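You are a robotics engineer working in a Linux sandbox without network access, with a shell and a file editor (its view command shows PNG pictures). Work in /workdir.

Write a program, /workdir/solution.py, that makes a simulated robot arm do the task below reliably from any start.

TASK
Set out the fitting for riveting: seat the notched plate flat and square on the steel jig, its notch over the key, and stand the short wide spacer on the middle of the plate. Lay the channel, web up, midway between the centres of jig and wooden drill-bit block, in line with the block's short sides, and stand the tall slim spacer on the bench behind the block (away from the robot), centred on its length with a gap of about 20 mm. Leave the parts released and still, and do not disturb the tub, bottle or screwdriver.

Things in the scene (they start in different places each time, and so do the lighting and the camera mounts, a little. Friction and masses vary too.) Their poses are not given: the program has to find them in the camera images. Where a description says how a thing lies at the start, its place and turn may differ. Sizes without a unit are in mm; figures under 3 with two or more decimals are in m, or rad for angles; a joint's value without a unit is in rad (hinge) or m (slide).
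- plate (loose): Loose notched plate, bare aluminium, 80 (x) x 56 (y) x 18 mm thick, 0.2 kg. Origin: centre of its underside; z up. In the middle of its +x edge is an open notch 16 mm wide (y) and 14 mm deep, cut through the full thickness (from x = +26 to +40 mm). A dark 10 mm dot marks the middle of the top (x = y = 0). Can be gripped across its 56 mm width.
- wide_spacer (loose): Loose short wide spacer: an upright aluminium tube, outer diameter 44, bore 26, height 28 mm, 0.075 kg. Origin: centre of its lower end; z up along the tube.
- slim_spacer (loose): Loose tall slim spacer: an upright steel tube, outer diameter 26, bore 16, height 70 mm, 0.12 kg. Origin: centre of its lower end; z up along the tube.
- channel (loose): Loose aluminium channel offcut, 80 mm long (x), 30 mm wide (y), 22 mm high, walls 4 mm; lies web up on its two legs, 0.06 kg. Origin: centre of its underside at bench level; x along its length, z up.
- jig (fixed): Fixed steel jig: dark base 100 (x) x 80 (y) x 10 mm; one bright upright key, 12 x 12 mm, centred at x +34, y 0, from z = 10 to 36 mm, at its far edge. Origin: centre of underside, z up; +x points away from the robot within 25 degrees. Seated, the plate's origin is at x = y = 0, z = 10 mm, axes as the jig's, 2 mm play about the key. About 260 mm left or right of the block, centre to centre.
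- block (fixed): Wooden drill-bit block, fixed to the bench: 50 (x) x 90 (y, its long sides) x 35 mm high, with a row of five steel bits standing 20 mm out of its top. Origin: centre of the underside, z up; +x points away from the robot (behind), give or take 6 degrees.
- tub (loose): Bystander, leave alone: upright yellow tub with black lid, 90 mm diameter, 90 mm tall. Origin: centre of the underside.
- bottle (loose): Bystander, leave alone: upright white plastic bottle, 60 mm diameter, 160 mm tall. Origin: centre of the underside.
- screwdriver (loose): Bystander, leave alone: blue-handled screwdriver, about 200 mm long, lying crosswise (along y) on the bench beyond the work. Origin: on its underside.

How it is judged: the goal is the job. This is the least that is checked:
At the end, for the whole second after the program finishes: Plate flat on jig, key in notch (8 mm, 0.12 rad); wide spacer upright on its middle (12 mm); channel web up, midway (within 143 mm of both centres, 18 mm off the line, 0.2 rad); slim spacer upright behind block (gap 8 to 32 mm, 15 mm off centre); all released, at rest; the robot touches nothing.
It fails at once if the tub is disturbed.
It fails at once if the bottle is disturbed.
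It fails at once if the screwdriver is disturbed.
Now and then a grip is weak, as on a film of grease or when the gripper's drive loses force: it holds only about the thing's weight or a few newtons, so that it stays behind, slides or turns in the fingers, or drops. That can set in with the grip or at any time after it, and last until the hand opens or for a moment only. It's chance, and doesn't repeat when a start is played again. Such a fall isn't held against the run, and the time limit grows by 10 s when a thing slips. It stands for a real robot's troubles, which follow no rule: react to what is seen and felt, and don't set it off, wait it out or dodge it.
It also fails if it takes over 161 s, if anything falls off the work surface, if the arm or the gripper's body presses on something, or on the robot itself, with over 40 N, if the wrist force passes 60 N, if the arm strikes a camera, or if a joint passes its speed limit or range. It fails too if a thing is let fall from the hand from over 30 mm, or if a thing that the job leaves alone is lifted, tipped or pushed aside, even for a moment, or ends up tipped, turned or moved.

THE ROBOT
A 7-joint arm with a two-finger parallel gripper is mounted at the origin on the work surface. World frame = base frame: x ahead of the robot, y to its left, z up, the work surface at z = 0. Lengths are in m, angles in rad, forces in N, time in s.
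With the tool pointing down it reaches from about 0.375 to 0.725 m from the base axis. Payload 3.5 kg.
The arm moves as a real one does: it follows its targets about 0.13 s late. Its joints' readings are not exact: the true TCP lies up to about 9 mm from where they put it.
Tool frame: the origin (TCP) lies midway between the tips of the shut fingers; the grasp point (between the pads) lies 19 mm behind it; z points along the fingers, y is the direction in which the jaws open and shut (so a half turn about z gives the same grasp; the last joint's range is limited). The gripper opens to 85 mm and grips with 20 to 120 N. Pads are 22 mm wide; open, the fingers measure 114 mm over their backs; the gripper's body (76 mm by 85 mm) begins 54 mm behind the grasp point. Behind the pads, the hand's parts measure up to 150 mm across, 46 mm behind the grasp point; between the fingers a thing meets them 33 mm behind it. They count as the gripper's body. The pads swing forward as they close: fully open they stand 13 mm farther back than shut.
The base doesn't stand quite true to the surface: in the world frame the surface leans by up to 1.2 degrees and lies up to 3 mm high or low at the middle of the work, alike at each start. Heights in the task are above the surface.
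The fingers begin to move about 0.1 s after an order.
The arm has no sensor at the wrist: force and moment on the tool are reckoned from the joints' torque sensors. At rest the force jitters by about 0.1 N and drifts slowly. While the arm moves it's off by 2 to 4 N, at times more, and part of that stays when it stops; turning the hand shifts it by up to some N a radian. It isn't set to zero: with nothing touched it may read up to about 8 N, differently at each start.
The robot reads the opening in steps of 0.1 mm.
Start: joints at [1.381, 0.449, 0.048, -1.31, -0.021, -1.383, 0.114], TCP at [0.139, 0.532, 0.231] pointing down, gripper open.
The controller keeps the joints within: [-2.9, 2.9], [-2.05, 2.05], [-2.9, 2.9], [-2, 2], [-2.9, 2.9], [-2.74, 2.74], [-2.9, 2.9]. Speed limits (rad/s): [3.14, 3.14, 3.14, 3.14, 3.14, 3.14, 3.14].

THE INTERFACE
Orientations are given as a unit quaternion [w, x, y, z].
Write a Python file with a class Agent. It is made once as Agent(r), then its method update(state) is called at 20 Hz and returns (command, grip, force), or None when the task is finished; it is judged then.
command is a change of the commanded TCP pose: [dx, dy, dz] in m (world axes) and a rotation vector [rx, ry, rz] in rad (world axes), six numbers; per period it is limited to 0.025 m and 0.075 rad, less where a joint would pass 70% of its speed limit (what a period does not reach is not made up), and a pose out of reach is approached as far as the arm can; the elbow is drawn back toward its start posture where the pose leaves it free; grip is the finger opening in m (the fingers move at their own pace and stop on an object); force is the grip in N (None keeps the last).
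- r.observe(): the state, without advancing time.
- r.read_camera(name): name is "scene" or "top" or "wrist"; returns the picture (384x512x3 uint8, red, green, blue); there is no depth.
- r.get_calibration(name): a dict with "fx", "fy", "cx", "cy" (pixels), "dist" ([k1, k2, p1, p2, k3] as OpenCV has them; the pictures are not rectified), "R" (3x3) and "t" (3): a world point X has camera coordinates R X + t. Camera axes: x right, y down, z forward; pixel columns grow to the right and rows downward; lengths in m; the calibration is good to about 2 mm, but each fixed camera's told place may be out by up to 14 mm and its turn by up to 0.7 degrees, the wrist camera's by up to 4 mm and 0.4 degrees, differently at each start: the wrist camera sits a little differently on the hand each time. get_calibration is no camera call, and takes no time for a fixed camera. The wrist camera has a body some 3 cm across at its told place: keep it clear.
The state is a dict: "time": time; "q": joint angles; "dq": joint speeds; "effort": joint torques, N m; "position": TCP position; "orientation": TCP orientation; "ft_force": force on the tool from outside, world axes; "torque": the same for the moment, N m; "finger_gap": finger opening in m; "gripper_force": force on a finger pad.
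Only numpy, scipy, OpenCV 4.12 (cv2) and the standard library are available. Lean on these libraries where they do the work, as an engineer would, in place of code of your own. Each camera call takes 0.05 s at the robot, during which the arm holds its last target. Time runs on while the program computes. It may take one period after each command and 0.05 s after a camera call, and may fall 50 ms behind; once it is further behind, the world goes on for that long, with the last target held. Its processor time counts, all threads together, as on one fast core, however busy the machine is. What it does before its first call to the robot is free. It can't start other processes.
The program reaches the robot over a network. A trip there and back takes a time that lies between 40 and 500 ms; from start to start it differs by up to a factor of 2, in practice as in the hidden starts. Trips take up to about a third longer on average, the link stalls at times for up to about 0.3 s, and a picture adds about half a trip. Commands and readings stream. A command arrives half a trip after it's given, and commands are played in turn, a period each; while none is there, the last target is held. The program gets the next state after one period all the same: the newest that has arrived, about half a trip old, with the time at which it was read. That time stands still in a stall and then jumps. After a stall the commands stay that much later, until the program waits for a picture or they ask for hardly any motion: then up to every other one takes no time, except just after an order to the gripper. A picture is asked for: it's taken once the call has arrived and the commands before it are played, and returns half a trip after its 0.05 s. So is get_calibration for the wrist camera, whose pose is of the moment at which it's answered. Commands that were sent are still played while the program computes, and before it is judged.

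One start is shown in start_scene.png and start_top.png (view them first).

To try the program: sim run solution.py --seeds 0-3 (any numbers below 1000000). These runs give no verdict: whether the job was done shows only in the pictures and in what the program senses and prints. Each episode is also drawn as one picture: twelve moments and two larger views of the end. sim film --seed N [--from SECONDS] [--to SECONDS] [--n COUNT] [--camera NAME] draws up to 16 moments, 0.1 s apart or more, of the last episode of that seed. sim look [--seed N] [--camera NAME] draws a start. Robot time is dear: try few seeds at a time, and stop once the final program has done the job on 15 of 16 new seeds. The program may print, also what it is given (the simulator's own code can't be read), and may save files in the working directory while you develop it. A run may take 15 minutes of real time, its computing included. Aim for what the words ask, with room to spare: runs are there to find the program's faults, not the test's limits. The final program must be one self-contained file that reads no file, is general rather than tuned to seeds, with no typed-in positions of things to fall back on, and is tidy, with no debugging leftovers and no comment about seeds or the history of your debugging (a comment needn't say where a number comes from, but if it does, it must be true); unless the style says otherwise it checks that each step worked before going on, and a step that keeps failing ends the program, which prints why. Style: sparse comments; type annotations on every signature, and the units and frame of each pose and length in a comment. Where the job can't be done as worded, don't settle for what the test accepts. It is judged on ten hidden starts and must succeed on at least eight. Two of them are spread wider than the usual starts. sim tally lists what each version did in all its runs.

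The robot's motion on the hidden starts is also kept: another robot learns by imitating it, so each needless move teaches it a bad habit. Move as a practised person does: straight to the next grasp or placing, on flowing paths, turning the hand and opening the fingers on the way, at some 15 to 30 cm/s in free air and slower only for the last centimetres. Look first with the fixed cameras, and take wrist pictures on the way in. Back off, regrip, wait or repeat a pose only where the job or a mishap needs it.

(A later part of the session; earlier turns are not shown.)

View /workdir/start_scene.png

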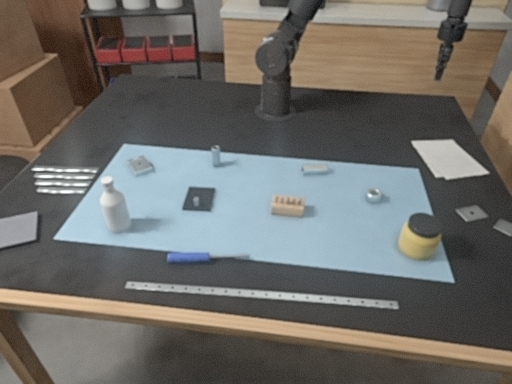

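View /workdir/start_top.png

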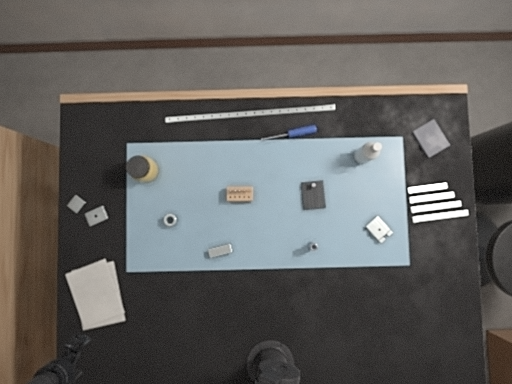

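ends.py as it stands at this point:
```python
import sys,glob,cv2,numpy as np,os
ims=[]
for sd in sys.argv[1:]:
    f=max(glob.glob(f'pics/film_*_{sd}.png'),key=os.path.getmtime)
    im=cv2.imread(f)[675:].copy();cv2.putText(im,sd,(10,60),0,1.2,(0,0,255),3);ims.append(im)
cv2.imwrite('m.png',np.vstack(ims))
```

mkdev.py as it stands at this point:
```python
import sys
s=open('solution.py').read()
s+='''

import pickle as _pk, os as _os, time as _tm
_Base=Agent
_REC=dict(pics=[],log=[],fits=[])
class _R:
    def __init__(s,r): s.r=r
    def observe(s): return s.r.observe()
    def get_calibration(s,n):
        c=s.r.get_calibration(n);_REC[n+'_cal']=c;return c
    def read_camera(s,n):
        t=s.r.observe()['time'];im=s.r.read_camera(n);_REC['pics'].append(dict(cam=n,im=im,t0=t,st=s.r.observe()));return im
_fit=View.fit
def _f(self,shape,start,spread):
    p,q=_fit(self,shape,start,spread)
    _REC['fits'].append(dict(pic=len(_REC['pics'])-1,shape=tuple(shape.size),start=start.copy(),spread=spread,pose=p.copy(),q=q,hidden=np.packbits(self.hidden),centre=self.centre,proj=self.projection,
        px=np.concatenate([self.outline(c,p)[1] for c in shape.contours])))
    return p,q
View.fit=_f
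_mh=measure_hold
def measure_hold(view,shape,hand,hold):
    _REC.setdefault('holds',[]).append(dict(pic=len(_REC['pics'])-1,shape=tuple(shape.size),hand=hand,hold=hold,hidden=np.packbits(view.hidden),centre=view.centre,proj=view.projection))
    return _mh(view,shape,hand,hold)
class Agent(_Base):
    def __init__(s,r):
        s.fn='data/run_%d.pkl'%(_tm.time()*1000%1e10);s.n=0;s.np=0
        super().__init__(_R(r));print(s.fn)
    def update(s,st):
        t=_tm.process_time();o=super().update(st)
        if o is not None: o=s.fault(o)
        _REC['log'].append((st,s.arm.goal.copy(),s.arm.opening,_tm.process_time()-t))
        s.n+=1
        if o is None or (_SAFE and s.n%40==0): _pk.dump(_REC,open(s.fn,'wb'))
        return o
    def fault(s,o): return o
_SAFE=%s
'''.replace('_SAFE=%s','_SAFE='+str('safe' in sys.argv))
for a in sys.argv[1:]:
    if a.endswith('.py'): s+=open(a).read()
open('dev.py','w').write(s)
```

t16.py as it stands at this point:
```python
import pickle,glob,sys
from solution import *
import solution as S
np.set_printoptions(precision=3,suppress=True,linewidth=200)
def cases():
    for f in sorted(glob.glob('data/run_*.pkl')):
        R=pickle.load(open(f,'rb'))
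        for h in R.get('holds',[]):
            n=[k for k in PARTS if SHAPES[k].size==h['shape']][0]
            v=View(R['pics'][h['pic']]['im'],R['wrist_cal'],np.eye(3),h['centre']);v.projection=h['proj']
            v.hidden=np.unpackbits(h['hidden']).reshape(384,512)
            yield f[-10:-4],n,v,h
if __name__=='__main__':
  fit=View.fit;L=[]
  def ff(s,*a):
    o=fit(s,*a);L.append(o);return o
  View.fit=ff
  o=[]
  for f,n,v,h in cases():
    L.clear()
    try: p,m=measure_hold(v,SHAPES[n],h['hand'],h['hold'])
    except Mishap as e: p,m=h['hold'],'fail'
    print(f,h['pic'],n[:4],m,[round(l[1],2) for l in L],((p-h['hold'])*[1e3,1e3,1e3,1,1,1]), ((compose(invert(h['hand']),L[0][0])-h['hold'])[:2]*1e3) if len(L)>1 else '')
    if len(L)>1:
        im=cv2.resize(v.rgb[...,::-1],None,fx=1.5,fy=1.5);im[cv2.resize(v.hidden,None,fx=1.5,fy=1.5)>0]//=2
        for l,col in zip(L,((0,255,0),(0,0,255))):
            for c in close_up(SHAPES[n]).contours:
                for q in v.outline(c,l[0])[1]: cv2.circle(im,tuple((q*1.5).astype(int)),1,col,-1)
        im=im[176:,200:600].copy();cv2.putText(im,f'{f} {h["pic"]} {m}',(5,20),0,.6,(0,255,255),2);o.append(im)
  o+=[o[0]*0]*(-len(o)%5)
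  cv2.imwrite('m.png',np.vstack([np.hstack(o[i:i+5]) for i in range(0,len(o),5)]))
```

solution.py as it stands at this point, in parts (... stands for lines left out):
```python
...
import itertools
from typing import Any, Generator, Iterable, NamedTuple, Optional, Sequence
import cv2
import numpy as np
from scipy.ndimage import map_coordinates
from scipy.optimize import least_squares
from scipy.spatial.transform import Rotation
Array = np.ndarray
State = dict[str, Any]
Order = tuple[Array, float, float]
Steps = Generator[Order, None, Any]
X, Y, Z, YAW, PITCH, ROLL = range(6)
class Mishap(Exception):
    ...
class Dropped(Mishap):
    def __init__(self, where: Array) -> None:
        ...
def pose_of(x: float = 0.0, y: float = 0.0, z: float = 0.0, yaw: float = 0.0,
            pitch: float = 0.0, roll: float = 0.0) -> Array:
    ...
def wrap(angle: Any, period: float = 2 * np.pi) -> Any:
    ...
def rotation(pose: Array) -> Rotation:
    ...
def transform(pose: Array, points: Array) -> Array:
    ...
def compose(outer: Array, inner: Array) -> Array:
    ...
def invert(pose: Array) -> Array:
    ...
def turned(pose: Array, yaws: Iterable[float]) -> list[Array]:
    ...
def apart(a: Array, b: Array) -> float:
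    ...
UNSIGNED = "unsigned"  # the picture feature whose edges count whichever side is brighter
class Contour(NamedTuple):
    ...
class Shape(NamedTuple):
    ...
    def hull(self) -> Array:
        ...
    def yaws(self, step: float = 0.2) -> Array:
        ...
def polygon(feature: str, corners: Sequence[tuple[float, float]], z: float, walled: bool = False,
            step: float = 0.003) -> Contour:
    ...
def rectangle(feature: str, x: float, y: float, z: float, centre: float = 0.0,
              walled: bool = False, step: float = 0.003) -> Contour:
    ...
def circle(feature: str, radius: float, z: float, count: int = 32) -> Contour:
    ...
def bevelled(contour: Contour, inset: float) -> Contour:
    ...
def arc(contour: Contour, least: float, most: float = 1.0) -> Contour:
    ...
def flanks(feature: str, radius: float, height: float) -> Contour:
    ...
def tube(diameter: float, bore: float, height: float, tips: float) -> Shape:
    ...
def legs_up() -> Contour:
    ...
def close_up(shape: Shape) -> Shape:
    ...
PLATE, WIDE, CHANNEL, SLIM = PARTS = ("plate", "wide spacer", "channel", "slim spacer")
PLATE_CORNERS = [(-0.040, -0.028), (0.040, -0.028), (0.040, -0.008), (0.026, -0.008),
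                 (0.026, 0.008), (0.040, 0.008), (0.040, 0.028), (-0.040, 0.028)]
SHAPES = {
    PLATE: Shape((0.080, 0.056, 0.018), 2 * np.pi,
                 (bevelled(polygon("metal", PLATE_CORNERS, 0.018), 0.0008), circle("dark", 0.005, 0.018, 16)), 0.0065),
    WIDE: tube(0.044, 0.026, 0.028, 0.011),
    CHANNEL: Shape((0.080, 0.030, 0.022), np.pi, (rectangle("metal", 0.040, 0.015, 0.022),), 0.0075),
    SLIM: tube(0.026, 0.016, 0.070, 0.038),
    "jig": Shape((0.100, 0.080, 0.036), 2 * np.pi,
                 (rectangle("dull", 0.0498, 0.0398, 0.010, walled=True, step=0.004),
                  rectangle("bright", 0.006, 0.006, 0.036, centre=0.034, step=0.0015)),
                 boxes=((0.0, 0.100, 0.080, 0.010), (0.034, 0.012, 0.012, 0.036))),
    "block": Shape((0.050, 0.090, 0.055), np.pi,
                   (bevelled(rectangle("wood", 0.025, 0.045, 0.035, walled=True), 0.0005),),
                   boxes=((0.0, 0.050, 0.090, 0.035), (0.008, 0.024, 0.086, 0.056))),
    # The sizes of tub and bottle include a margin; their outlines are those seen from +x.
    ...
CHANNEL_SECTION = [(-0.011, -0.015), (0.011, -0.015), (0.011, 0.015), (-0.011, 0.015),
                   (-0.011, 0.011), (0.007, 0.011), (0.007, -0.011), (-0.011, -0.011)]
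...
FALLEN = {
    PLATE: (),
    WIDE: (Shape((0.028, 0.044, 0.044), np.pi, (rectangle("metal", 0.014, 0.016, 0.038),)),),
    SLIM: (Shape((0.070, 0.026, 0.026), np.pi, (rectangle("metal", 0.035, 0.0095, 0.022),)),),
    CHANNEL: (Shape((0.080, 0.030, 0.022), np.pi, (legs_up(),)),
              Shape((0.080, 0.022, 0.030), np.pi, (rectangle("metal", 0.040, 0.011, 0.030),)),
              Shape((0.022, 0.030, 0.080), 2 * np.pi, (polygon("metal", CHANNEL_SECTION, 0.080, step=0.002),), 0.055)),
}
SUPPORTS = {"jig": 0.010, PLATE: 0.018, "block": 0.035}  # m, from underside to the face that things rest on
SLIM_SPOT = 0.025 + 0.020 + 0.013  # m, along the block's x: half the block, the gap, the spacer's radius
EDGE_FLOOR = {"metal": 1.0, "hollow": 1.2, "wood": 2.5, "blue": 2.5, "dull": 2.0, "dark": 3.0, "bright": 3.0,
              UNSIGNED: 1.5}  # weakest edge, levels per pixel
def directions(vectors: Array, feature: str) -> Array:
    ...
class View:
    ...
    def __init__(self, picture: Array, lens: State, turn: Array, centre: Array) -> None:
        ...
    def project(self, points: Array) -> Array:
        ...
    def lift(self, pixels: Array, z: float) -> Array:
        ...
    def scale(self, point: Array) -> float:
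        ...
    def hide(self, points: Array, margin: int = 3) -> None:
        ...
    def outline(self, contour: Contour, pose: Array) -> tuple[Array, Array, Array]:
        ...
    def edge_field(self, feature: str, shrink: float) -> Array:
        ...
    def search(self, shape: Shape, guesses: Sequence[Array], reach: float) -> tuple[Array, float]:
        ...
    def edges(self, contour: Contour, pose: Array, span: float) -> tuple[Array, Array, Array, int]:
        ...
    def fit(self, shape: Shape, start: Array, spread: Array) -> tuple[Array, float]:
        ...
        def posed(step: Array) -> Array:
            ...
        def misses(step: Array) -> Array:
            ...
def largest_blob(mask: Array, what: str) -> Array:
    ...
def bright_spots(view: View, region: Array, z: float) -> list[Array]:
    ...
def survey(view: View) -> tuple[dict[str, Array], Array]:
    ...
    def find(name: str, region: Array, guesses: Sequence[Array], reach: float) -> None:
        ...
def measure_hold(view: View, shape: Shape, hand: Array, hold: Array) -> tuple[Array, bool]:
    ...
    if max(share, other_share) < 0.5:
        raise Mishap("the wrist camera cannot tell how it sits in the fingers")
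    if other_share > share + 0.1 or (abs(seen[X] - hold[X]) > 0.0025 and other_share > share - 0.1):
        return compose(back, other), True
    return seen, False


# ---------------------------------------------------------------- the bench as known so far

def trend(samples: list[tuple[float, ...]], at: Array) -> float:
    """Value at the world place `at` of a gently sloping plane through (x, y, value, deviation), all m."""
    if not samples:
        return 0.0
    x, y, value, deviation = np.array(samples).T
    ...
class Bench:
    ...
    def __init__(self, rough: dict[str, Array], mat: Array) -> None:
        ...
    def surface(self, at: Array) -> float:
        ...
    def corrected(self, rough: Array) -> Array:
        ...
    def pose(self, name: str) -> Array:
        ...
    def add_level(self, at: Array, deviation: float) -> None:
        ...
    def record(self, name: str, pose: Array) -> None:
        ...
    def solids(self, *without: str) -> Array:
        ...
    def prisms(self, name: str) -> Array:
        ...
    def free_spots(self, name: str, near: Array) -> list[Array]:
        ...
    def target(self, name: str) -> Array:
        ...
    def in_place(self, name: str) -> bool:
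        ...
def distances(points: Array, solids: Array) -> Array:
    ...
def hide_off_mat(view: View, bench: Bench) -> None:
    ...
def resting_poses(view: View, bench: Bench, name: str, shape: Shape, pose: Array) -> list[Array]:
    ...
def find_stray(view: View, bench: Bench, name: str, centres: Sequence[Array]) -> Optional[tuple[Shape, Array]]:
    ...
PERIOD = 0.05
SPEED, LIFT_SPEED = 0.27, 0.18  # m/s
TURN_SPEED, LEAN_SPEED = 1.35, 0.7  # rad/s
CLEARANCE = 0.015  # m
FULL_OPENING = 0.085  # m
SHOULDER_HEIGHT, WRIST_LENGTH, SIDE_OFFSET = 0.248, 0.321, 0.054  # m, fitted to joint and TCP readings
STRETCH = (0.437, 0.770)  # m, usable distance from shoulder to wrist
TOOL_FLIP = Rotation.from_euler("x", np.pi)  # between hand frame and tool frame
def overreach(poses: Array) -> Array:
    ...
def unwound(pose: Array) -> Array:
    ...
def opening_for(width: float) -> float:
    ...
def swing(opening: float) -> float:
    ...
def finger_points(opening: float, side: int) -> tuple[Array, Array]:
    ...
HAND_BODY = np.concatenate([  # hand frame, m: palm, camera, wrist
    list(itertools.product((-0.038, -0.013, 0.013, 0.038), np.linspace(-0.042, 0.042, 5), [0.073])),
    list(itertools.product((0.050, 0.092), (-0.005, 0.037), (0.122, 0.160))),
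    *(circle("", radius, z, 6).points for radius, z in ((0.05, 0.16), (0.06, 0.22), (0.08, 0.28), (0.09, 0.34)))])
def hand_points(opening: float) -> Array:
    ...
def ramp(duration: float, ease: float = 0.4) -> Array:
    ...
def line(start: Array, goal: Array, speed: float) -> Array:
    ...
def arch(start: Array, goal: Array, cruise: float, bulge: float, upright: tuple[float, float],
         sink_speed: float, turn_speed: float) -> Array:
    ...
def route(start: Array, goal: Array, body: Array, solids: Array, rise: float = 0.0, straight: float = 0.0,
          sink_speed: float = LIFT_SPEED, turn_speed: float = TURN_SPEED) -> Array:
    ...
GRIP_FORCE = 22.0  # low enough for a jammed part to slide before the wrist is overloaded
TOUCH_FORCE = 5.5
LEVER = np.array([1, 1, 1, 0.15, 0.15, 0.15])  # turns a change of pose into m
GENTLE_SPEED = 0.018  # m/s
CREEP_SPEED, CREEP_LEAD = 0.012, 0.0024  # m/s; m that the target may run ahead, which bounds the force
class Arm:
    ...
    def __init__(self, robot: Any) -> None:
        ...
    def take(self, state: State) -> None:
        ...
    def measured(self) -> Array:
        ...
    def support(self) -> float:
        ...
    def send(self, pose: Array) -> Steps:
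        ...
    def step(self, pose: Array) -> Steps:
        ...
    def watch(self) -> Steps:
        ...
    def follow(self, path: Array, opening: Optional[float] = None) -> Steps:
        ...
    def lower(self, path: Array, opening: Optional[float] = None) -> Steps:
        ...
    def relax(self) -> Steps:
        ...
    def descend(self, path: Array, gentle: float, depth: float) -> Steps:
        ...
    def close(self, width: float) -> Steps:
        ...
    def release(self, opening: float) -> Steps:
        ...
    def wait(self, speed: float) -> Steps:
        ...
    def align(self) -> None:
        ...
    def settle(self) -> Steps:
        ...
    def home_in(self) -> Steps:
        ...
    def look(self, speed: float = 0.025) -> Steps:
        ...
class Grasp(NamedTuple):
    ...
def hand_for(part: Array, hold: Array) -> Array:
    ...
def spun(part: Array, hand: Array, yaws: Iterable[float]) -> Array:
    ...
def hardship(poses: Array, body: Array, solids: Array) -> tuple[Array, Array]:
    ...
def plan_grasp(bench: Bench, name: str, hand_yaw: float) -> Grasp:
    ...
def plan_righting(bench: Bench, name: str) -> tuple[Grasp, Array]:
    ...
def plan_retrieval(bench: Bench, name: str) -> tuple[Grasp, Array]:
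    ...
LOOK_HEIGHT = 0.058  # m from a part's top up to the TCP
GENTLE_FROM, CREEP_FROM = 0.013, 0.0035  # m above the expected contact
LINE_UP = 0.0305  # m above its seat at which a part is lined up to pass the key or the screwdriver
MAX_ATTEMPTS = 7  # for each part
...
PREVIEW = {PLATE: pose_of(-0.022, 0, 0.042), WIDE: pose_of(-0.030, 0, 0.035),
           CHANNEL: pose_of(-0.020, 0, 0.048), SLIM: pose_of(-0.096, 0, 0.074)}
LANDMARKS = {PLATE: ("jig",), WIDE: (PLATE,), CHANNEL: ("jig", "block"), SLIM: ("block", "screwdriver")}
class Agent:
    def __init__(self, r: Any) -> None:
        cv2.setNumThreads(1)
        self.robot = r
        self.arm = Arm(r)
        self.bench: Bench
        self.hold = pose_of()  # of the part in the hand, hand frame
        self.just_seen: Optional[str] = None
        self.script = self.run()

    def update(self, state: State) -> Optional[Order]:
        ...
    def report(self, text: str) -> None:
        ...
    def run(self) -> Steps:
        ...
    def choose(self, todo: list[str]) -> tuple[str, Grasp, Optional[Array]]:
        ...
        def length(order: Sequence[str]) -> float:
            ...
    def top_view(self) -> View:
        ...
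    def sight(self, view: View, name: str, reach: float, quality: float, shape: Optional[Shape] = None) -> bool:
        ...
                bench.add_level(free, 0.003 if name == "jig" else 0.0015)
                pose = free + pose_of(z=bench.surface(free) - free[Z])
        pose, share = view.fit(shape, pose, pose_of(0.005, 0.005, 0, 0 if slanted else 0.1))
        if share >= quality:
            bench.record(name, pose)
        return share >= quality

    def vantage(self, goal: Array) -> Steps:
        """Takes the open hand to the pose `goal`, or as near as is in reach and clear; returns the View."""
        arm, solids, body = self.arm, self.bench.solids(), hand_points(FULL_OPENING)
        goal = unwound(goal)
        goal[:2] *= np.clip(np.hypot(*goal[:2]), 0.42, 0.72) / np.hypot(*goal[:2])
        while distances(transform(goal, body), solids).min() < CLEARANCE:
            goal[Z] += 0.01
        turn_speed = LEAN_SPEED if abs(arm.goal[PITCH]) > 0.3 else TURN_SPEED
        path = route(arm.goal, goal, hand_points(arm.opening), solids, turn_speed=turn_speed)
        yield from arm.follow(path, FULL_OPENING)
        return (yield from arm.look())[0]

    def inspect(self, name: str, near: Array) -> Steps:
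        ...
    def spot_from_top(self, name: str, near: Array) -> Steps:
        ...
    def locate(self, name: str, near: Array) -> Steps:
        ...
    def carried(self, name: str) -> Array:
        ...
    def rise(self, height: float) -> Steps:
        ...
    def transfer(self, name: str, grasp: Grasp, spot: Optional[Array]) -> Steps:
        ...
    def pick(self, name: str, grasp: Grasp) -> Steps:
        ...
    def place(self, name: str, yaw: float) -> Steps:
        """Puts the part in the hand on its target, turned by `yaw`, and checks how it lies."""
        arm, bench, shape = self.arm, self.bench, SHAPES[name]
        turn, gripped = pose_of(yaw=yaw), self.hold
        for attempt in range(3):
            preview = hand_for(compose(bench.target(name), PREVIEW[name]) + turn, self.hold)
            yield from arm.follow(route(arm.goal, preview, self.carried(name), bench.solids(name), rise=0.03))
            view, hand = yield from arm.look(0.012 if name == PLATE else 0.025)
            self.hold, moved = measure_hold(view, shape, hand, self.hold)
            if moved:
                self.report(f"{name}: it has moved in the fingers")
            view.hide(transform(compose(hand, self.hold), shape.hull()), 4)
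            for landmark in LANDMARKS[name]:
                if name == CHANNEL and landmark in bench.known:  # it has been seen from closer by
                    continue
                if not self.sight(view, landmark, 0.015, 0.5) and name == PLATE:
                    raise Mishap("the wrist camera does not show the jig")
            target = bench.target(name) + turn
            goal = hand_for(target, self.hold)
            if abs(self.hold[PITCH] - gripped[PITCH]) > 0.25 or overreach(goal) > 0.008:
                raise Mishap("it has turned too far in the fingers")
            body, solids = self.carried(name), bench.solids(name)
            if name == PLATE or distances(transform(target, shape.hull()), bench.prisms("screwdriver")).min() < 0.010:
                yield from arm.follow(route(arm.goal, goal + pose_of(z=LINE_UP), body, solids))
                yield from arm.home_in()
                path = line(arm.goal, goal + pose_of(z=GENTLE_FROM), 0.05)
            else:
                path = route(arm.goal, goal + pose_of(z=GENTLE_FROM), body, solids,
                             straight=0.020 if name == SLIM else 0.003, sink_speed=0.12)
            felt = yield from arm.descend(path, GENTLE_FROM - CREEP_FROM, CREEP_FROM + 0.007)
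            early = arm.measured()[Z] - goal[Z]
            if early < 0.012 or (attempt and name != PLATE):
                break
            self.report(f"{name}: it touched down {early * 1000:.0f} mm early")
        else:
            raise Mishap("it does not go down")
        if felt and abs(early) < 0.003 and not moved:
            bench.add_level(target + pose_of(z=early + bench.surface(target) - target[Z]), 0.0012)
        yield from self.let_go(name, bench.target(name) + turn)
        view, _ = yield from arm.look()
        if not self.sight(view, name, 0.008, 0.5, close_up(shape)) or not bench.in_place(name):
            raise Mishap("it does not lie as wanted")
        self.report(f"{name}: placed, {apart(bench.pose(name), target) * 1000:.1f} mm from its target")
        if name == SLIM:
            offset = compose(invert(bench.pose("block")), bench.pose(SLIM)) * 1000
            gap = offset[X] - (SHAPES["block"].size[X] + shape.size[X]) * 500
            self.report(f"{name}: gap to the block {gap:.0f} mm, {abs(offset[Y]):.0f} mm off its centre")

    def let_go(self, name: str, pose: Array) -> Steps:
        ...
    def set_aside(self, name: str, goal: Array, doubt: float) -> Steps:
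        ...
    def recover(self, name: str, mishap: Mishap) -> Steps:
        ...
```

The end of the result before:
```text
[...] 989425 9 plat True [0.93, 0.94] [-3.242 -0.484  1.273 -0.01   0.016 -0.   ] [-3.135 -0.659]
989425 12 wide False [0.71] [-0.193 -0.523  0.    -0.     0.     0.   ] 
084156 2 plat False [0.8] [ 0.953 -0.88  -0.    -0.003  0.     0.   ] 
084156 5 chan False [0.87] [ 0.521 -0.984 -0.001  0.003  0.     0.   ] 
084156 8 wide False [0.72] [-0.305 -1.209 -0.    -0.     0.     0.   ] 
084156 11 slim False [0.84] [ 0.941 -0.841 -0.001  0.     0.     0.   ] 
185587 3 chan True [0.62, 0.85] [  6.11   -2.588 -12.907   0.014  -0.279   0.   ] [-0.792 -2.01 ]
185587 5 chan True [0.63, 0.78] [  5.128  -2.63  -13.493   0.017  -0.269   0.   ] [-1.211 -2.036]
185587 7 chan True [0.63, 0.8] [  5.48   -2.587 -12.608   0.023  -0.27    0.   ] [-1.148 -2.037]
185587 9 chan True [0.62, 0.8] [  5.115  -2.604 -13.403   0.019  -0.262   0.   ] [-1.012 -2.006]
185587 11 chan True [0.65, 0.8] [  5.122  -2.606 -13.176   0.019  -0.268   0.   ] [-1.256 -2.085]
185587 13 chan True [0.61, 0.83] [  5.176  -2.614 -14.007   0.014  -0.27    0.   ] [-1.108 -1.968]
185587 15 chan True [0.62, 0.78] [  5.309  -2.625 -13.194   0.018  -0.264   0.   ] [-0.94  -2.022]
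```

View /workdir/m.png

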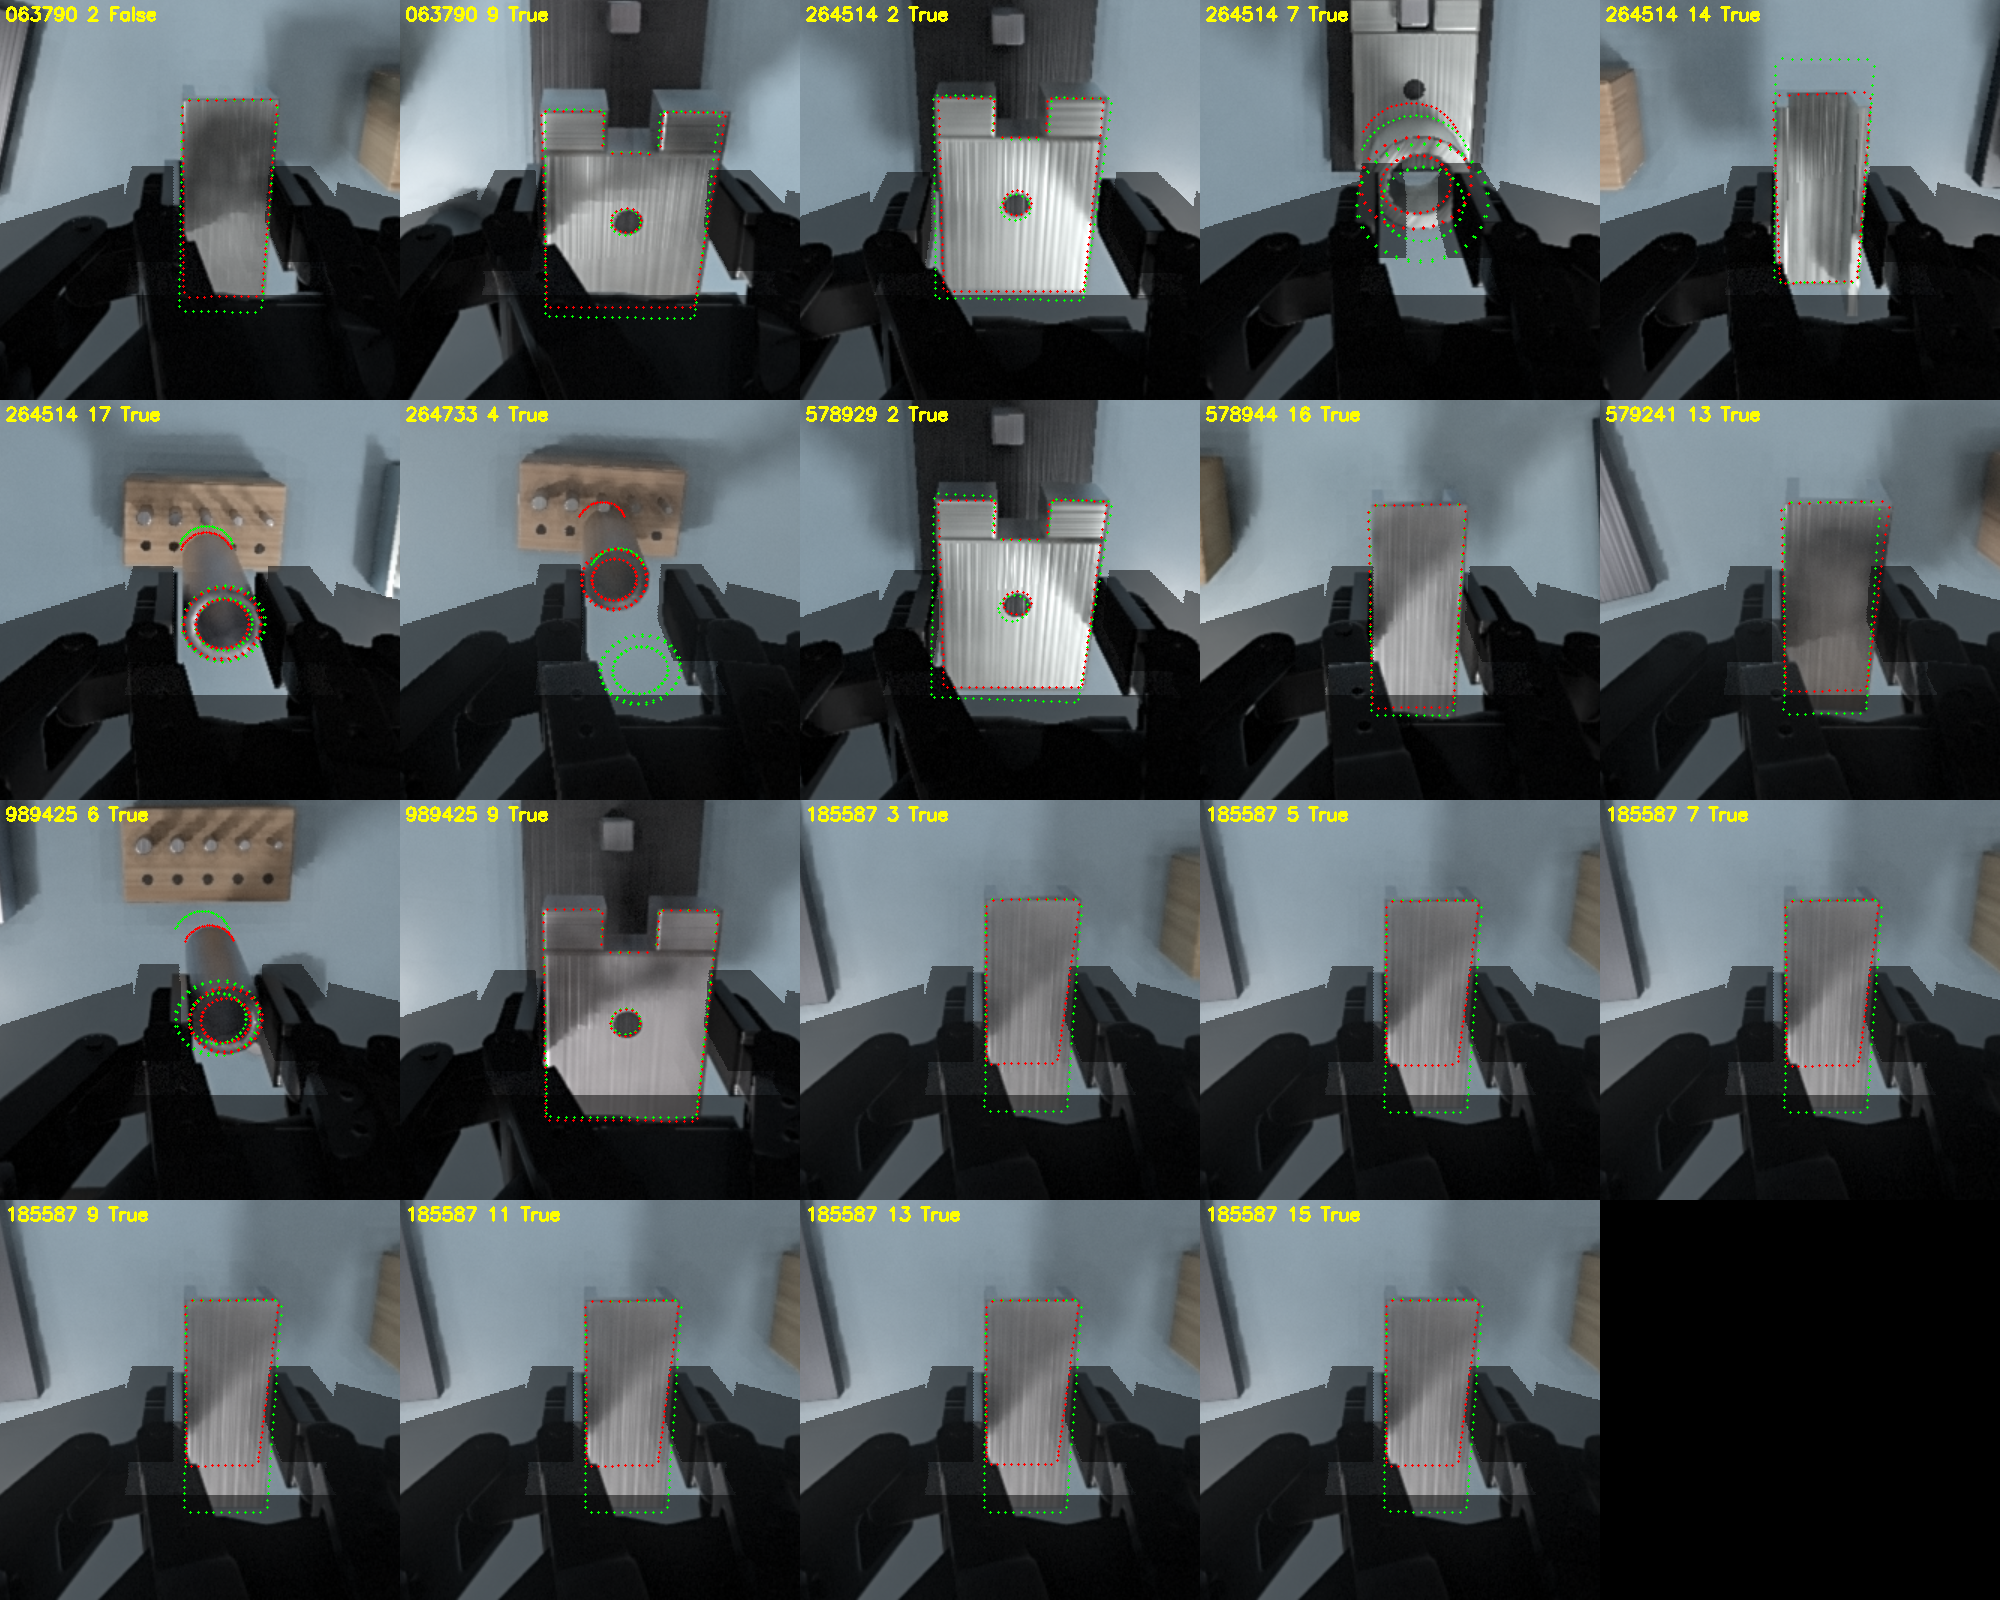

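```bash
cd /workdir && python3 - <<'E'
exec(open('ed.py').read())
a=s.index('def measure_hold');b=s.index('# ---------------------------------------------------------------- the bench as known')
rep(s[a:b],'''def measure_hold(view: View, name: str, hand: Array, hold: Array) -> tuple[Array, bool]:
    """The held part's pose in the hand frame, starting from `hold`, and whether it has slid or turned."""
    shape, back = close_up(SHAPES[name]), invert(hand)
    pose, _ = view.search(shape, [compose(hand, hold)], 0.007)
    pose, share = view.fit(shape, pose, pose_of(0.004, 0.004, 0, 0.02))
    seen = compose(back, pose)
    shifted = abs(seen[X] - hold[X]) > (0.004 if name == CHANNEL else 0.0025)
    if share > {PLATE: 0.75, CHANNEL: 0.5}.get(name, 0.6) and not shifted:
        return seen, False
    pivot = pose_of(z=0.012)  # hand frame: the middle of the pads' contact
    hung = compose(invert(pivot), hold + pose_of(y=seen[Y] - hold[Y]))
    slips = itertools.product(np.arange(0, shape.size[Z] - shape.tips, 0.004), np.arange(-6, 7) * 0.1)
    # Only the channel's front end shows, which cannot tell a slide and a turn at once.
    guesses = [compose(hand, compose(pivot + pose_of(z=-slide, pitch=pitch), hung))
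               for slide, pitch in slips if name != CHANNEL or slide * pitch == 0]
    other, _ = view.search(shape, guesses, 0.002)
    other, other_share = view.fit(shape, other, pose_of(0.002, 0.003, 0.002, 0.02, 0.04))
    if max(share, other_share) < 0.5:
        raise Mishap("the wrist camera cannot tell how it sits in the fingers")
    if other_share < share + (-0.1 if shifted else 0.1):
        return seen, False
    slipped = compose(back, other)
    if abs(slipped[PITCH] - hold[PITCH]) > 0.25:
        raise Mishap("it has turned too far in the fingers")
    return slipped, True


''')
rep('''            self.hold, moved = measure_hold(view, shape, hand, self.hold)
            if moved:
                self.report(f"{name}: it has moved in the fingers")
''','''            moved = self.check_hold(view, name, hand)
''')
rep('''            if abs(self.hold[PITCH] - gripped[PITCH]) > 0.25 or overreach(goal) > 0.008:
                raise Mishap("it has turned too far in the fingers")
''','''            if overreach(goal) > 0.008:
                raise Mishap("held as it is, its place is out of reach")
''')
rep('turn, gripped = pose_of(yaw=yaw), self.hold','turn = pose_of(yaw=yaw)')
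rep('''    def vantage(self''','''    def check_hold(self, view: View, name: str, hand: Array) -> bool:
        """Measures how the part sits in the hand, which has the pose `hand`; True if it may have moved."""
        try:
            self.hold, moved = measure_hold(view, name, hand, self.hold)
        except Mishap as doubt:
            if name not in self.doubted:
                self.doubted.add(name)
                raise
            self.report(f"{name}: after a fresh grasp it again seems that {doubt}; going by touch")
            return True
        if moved:
            self.report(f"{name}: it has moved in the fingers")
        return moved

    def vantage(self''')
rep('''        self.just_seen: Optional[str] = None
''','''        self.just_seen: Optional[str] = None
        self.doubted: set[str] = set()
''')
save()
s=open('mkdev.py').read().replace('def measure_hold(view,shape,hand,hold):','def measure_hold(view,name,hand,hold):\n    shape=SHAPES[name]').replace('_mh(view,shape,','_mh(view,name,');open('mkdev.py','w').write(s)
s=open('t16.py').read().replace('measure_hold(v,SHAPES[n]','measure_hold(v,n');open('t16.py','w').write(s)
E
python3 t16.py | grep -E 'chan|True|fail'; python3 - <<'E'
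import pickle,glob,numpy as np
from solution import *
for f in sorted(glob.glob('/workdir/data/run_*.pkl')):
    R=pickle.load(open(f,'rb'));hp={h['pic']:h['shape'] for h in R.get('holds',[])}
    nm={v.size:k[:4] for k,v in SHAPES.items()}
    print(f[-10:-4],*['%s%.2f'%(nm.get(ft['shape'],'?'),ft['q']) for ft in R['fits'] if ft['pic']>0 and hp.get(ft['pic'])!=ft['shape'] and ft['q']<.75 and ft['shape'] in nm][:25])
E
```

```text
063776 8 chan False [0.89] [ 0.664  1.398  0.046  0.002  0.    -0.   ] 
063790 2 chan False [0.75] [-0.922 -0.427 -0.001 -0.007  0.     0.   ] 
063790 9 plat True [0.72, 0.85] [ 2.063  0.38   2.296 -0.002 -0.123  0.   ] [-2.012  0.296]
063998 2 chan False [0.86] [ 0.345 -1.161  0.     0.006  0.     0.   ] 
122543 11 chan False [0.87] [-0.428 -1.133  0.     0.009 -0.     0.   ] 
264514 2 plat True [0.57, 0.87] [-1.134  1.418 -8.719 -0.003  0.029  0.   ] [2.344 2.801]
264514 7 wide True [0.36, 0.57] [  4.781   0.926 -23.477  -0.     -0.161   0.   ] [4.894 1.093]
264514 14 chan True [0.64, 0.68] [ 5.943  0.972 -4.367  0.034 -0.174  0.   ] [11.836  1.519]
264514 17 slim True [0.58, 0.75] [-2.775  1.421 -7.753 -0.     0.02  -0.   ] [3.071 1.972]
264733 4 slim True [0.24, 0.73] [  2.529   1.711 -34.518   0.      0.015   0.   ] [-10.422  -3.416]
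578929 2 plat True [0.52, 0.86] [-0.073  1.347 -8.638 -0.005 -0.034  0.   ] [2.072 3.615]
578929 10 chan False [0.91] [-1.798  1.712  0.004 -0.001  0.    -0.   ] 
578944 16 chan False [0.87] [-2.552  2.972  0.003  0.006  0.     0.   ] 
579241 13 chan False [0.59] [-1.788 -1.56   0.004  0.005  0.     0.   ] 
853904 15 chan False [0.93] [-0.151  1.644 -0.    -0.003 -0.    -0.   ] 
989425 3 chan False [0.83] [-0.376 -0.715  0.001 -0.001 -0.     0.   ] 
989425 6 slim True [0.37, 0.93] [ -5.002  -0.821 -17.288  -0.      0.021  -0.   ] [7.301 4.019]
989425 9 plat True [0.93, 0.94] [-3.242 -0.484  1.273 -0.01   0.016 -0.   ] [-3.135 -0.659]
084156 5 chan False [0.87] [ 0.521 -0.984 -0.001  0.003  0.     0.   ] 
185587 3 chan False [0.62] [-0.792 -2.01   0.     0.003 -0.     0.   ] 
185587 5 chan False [0.63] [-1.211 -2.036  0.002  0.001 -0.     0.   ] 
185587 7 chan False [0.63] [-1.148 -2.037  0.001  0.001 -0.     0.   ] 
185587 9 chan False [0.62] [-1.012 -2.006  0.002  0.001 -0.     0.   ] 
185587 11 chan False [0.65] [-1.256 -2.085  0.002  0.004 -0.     0.   ] 
185587 13 chan False [0.61] [-1.108 -1.968  0.002 -0.001  0.    -0.   ] 
185587 15 chan False [0.62] [-0.94  -2.022  0.001 -0.002  0.    -0.   ] 
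428046 chan0.73 jig0.70 jig0.60 slim0.66 slim0.33
645089 chan0.71 chan0.69 bloc0.48 slim0.52 slim0.45 bloc0.57 scre0.00 slim0.58 wide0.36 wide0.50 wide0.48 wide0.44 wide0.48
767922 plat0.74 plat0.69 wide0.54 wide0.60 wide0.61 slim0.55 slim0.58 scre0.00 slim0.56 chan0.74 chan0.66 jig0.66
767955 chan0.72 bloc0.62 plat0.58 plat0.70 plat0.55 slim0.66 slim0.45 slim0.51 slim0.73 slim0.59 slim0.54 scre0.53 slim0.69 wide0.58 wide0.54 wide0.59
767967 plat0.57 wide0.67 slim0.55 slim0.69 scre0.61 slim0.36
063776 jig0.75 scre0.00 slim0.69
063790 jig0.73 bloc0.58 scre0.00
063998 bloc0.53 wide0.71 scre0.60
122543 scre0.69 jig0.71
264514 jig0.67 bloc0.53 scre0.48 slim0.41 slim0.41 bloc0.68 scre0.00
264733 slim0.41 slim0.41
578929 wide0.72 chan0.49 chan0.49 bloc0.55 slim0.41 slim0.41 slim0.36 slim0.42 slim0.41 slim0.42 slim0.36 slim0.34
578944 slim0.36 scre0.71 chan0.64 chan0.48 jig0.74
579241 chan0.49 slim0.28 slim0.27 scre0.66 bloc0.69
853904 wide0.73 chan0.35 chan0.25 chan0.46 bloc0.71 slim0.36 slim0.34 scre0.00 slim0.73
989425 scre0.00
084156 plat0.74 scre0.00
185587 jig0.74 bloc0.58 chan0.46 chan0.55 chan0.54 chan0.46 chan0.53 chan0.52 chan0.55
```

```bash
cd /workdir && python3 mkdev.py safe && for s in 300 316 103; do sim run dev.py --seeds $s; done; python3 ends.py 300 316 103 240
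```

View /workdir/m.png

```text
seed 300: ran (44.19 s, 1.15 s of it while the program computed)
  peaks (forces smoothed over 0.04 s; joint_speed as a share of its limit): {'wrist_N': 16.03, 'joint_speed': 0.51}
  printed:
    data/run_9220417386.pkl
      12.0 s  channel: placed, 2.1 mm from its target
      19.0 s  plate: it has moved in the fingers
      22.8 s  plate: placed, 2.4 mm from its target
      32.0 s  wide spacer: placed, 0.1 mm from its target
      42.1 s  slim spacer: placed, 0.3 mm from its target
      42.1 s  slim spacer: gap to the block 20 mm, 0 mm off its centre
      42.1 s  all four parts are in place
seed 300 drawn, picture: /workdir/pics/film_38_300.png
1 run
seed 316: ran (39.6 s, 0.74 s of it while the program computed)
  peaks (forces smoothed over 0.04 s; joint_speed as a share of its limit): {'wrist_N': 20.84, 'joint_speed': 0.3}
  printed:
    data/run_9220519983.pkl
      10.7 s  plate: placed, 0.7 mm from its target
      18.9 s  wide spacer: placed, 0.7 mm from its target
      28.7 s  slim spacer: placed, 0.5 mm from its target
      28.7 s  slim spacer: gap to the block 20 mm, 0 mm off its centre
      37.5 s  channel: placed, 0.1 mm from its target
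      37.5 s  all four parts are in place
seed 316 drawn, picture: /workdir/pics/film_39_316.png
1 run
seed 103: ran (39.88 s, 1.28 s of it while the program computed)
  peaks (forces smoothed over 0.04 s; joint_speed as a share of its limit): {'wrist_N': 15.83, 'joint_speed': 0.61}
  printed:
    data/run_9220572118.pkl
      11.6 s  plate: placed, 0.7 mm from its target
      18.8 s  wide spacer: placed, 0.0 mm from its target
      29.6 s  slim spacer: placed, 0.6 mm from its target
      29.6 s  slim spacer: gap to the block 11 mm, 1 mm off its centre
      37.9 s  channel: placed, 0.3 mm from its target
      37.9 s  all four parts are in place
seed 103 drawn, picture: /workdir/pics/film_40_103.png
1 run
```

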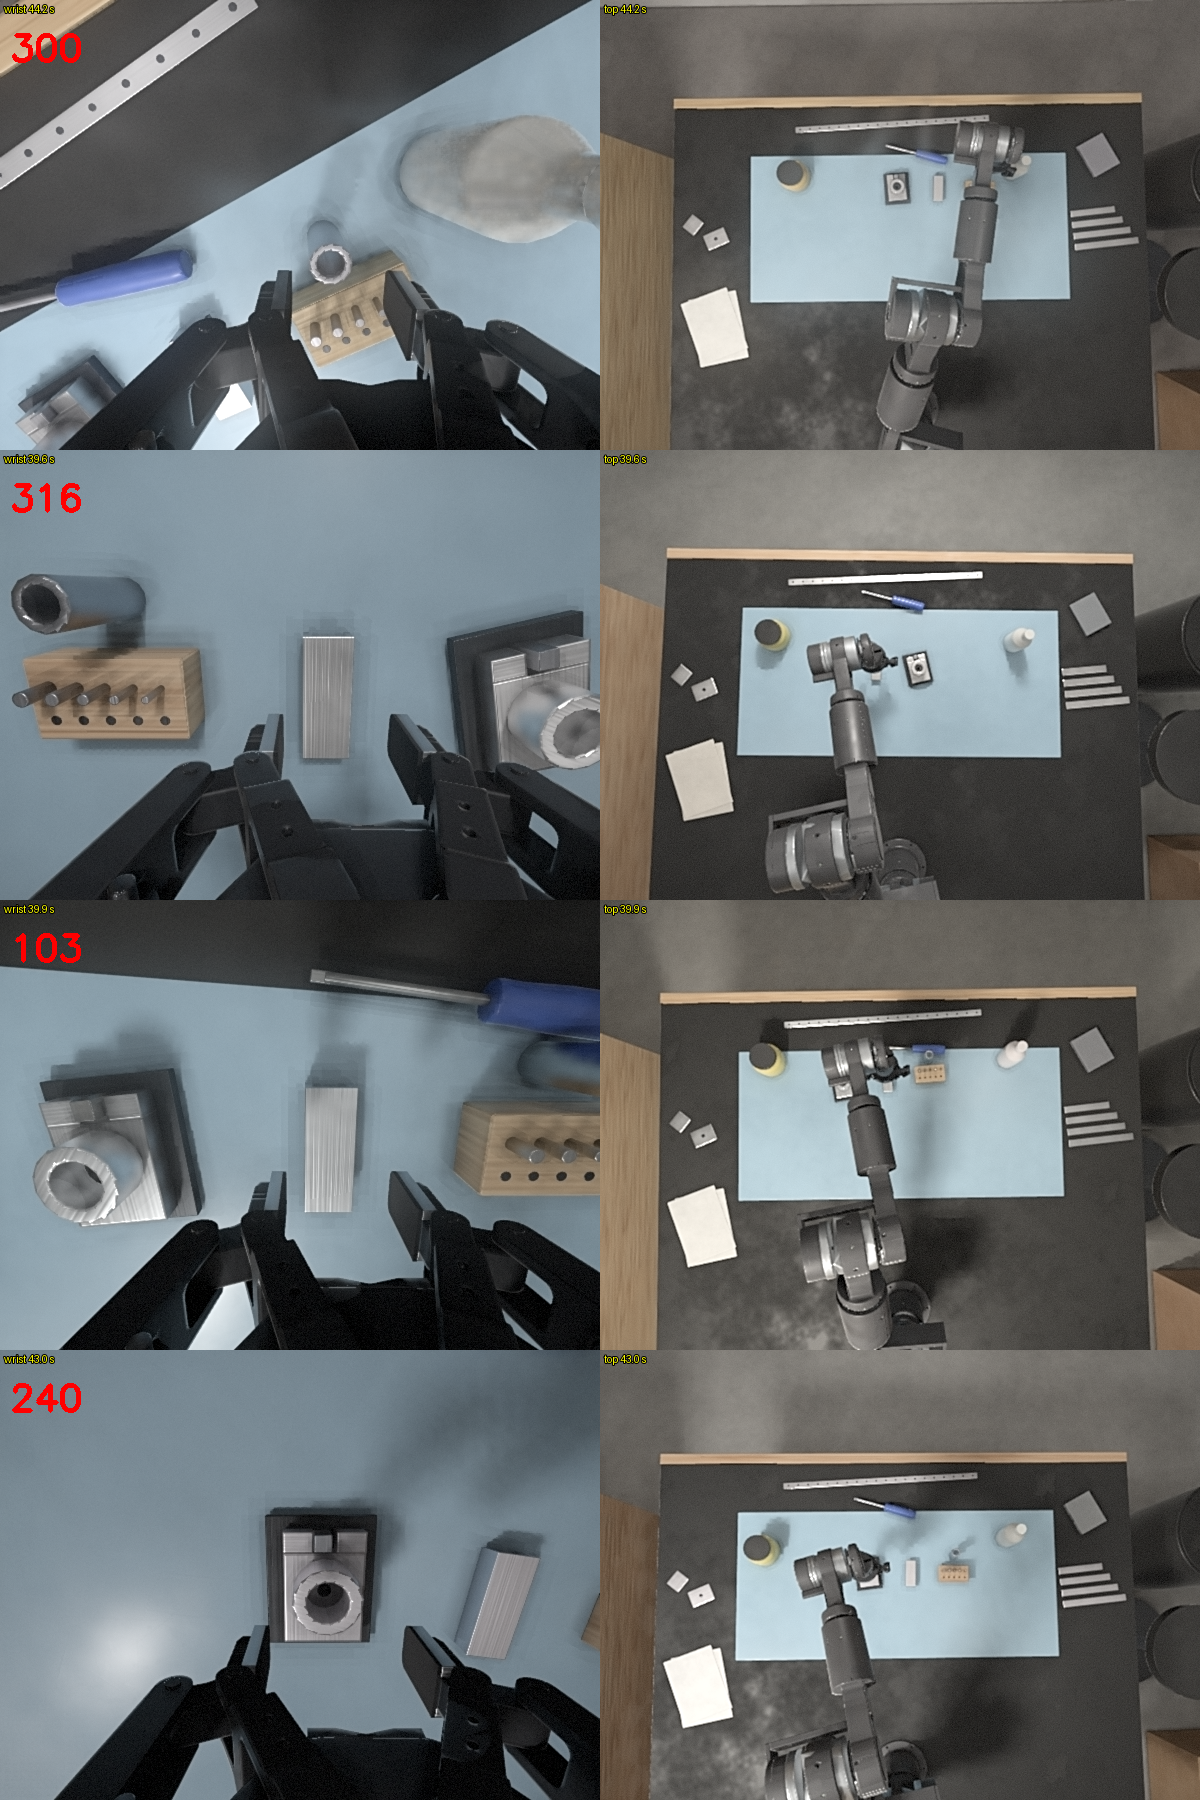

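```bash
cd /workdir && sim tally | tail -6; python3 - <<'E'
import pickle
from solution import *
R=pickle.load(open('data/run_9220572118.pkl','rb'))
P={}
for ft in R['fits']:
    for n in ('screwdriver','block',SLIM):
        if ft['shape']==SHAPES[n].size: print(n,ft['pic'],ft['pose'].round(4),round(ft['q'],2));P.setdefault(ft['pic'],[]).append(ft)
o=[]
for k in sorted(P)[2:4]:
    v=View(R['pics'][k]['im'],R['wrist_cal'],np.eye(3),P[k][0]['centre'])
    im=cv2.resize(v.rgb[...,::-1],None,fx=2,fy=2,interpolation=cv2.INTER_CUBIC)
    for ft in P[k]:
        for q in ft['px']: cv2.circle(im,tuple(((q+.5)*2).astype(int)),1,(0,0,255),-1)
    o.append(im)
cv2.imwrite('m.png',np.hstack(o))
E
```

View /workdir/m.png

```text
version 11, dev.py: 3 runs, on seeds 8-10; peak wrist force 57 N, highest fall 59 mm, largest shift of a thing to be left alone 0 mm
version 12, dev.py: 1 runs, on seeds 8; peak wrist force 18 N, highest fall 50 mm, largest shift of a thing to be left alone 0 mm
version 13, solution.py: 4 runs, on seeds 100-103; peak wrist force 27 N, highest fall 0 mm, largest shift of a thing to be left alone 0 mm
version 14, dev.py: 3 runs, on seeds 214,240,300; peak wrist force 19 N, highest fall 10 mm, largest shift of a thing to be left alone 0 mm
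version 15, dev.py: 3 runs, on seeds 103,300,316; peak wrist force 21 N, highest fall 0 mm, largest shift of a thing to be left alone 0 mm
The program as it stands hasn't run.
screwdriver 0 [ 0.7899 -0.0181 -0.      1.5124  0.      0.    ] 0.98
block 0 [ 0.7096 -0.0695 -0.      0.0813  0.      0.    ] 1.0
slim spacer 0 [ 0.5302 -0.3881  0.     -0.1     0.      0.    ] 0.89
slim spacer 7 [ 0.5315 -0.409  -0.005  -0.1     0.      0.    ] 0.97
slim spacer 8 [ 6.624e-01 -8.870e-02  6.910e-02  8.070e-02 -8.000e-04 -1.000e-04] 0.8
block 8 [ 0.7098 -0.0857 -0.0054  0.0757  0.      0.    ] 1.0
screwdriver 8 [ 0.791  -0.0337 -0.0056  1.5124  0.      0.    ] 0.77
slim spacer 9 [ 0.7589 -0.0804 -0.005   0.0757  0.      0.    ] 0.77
```

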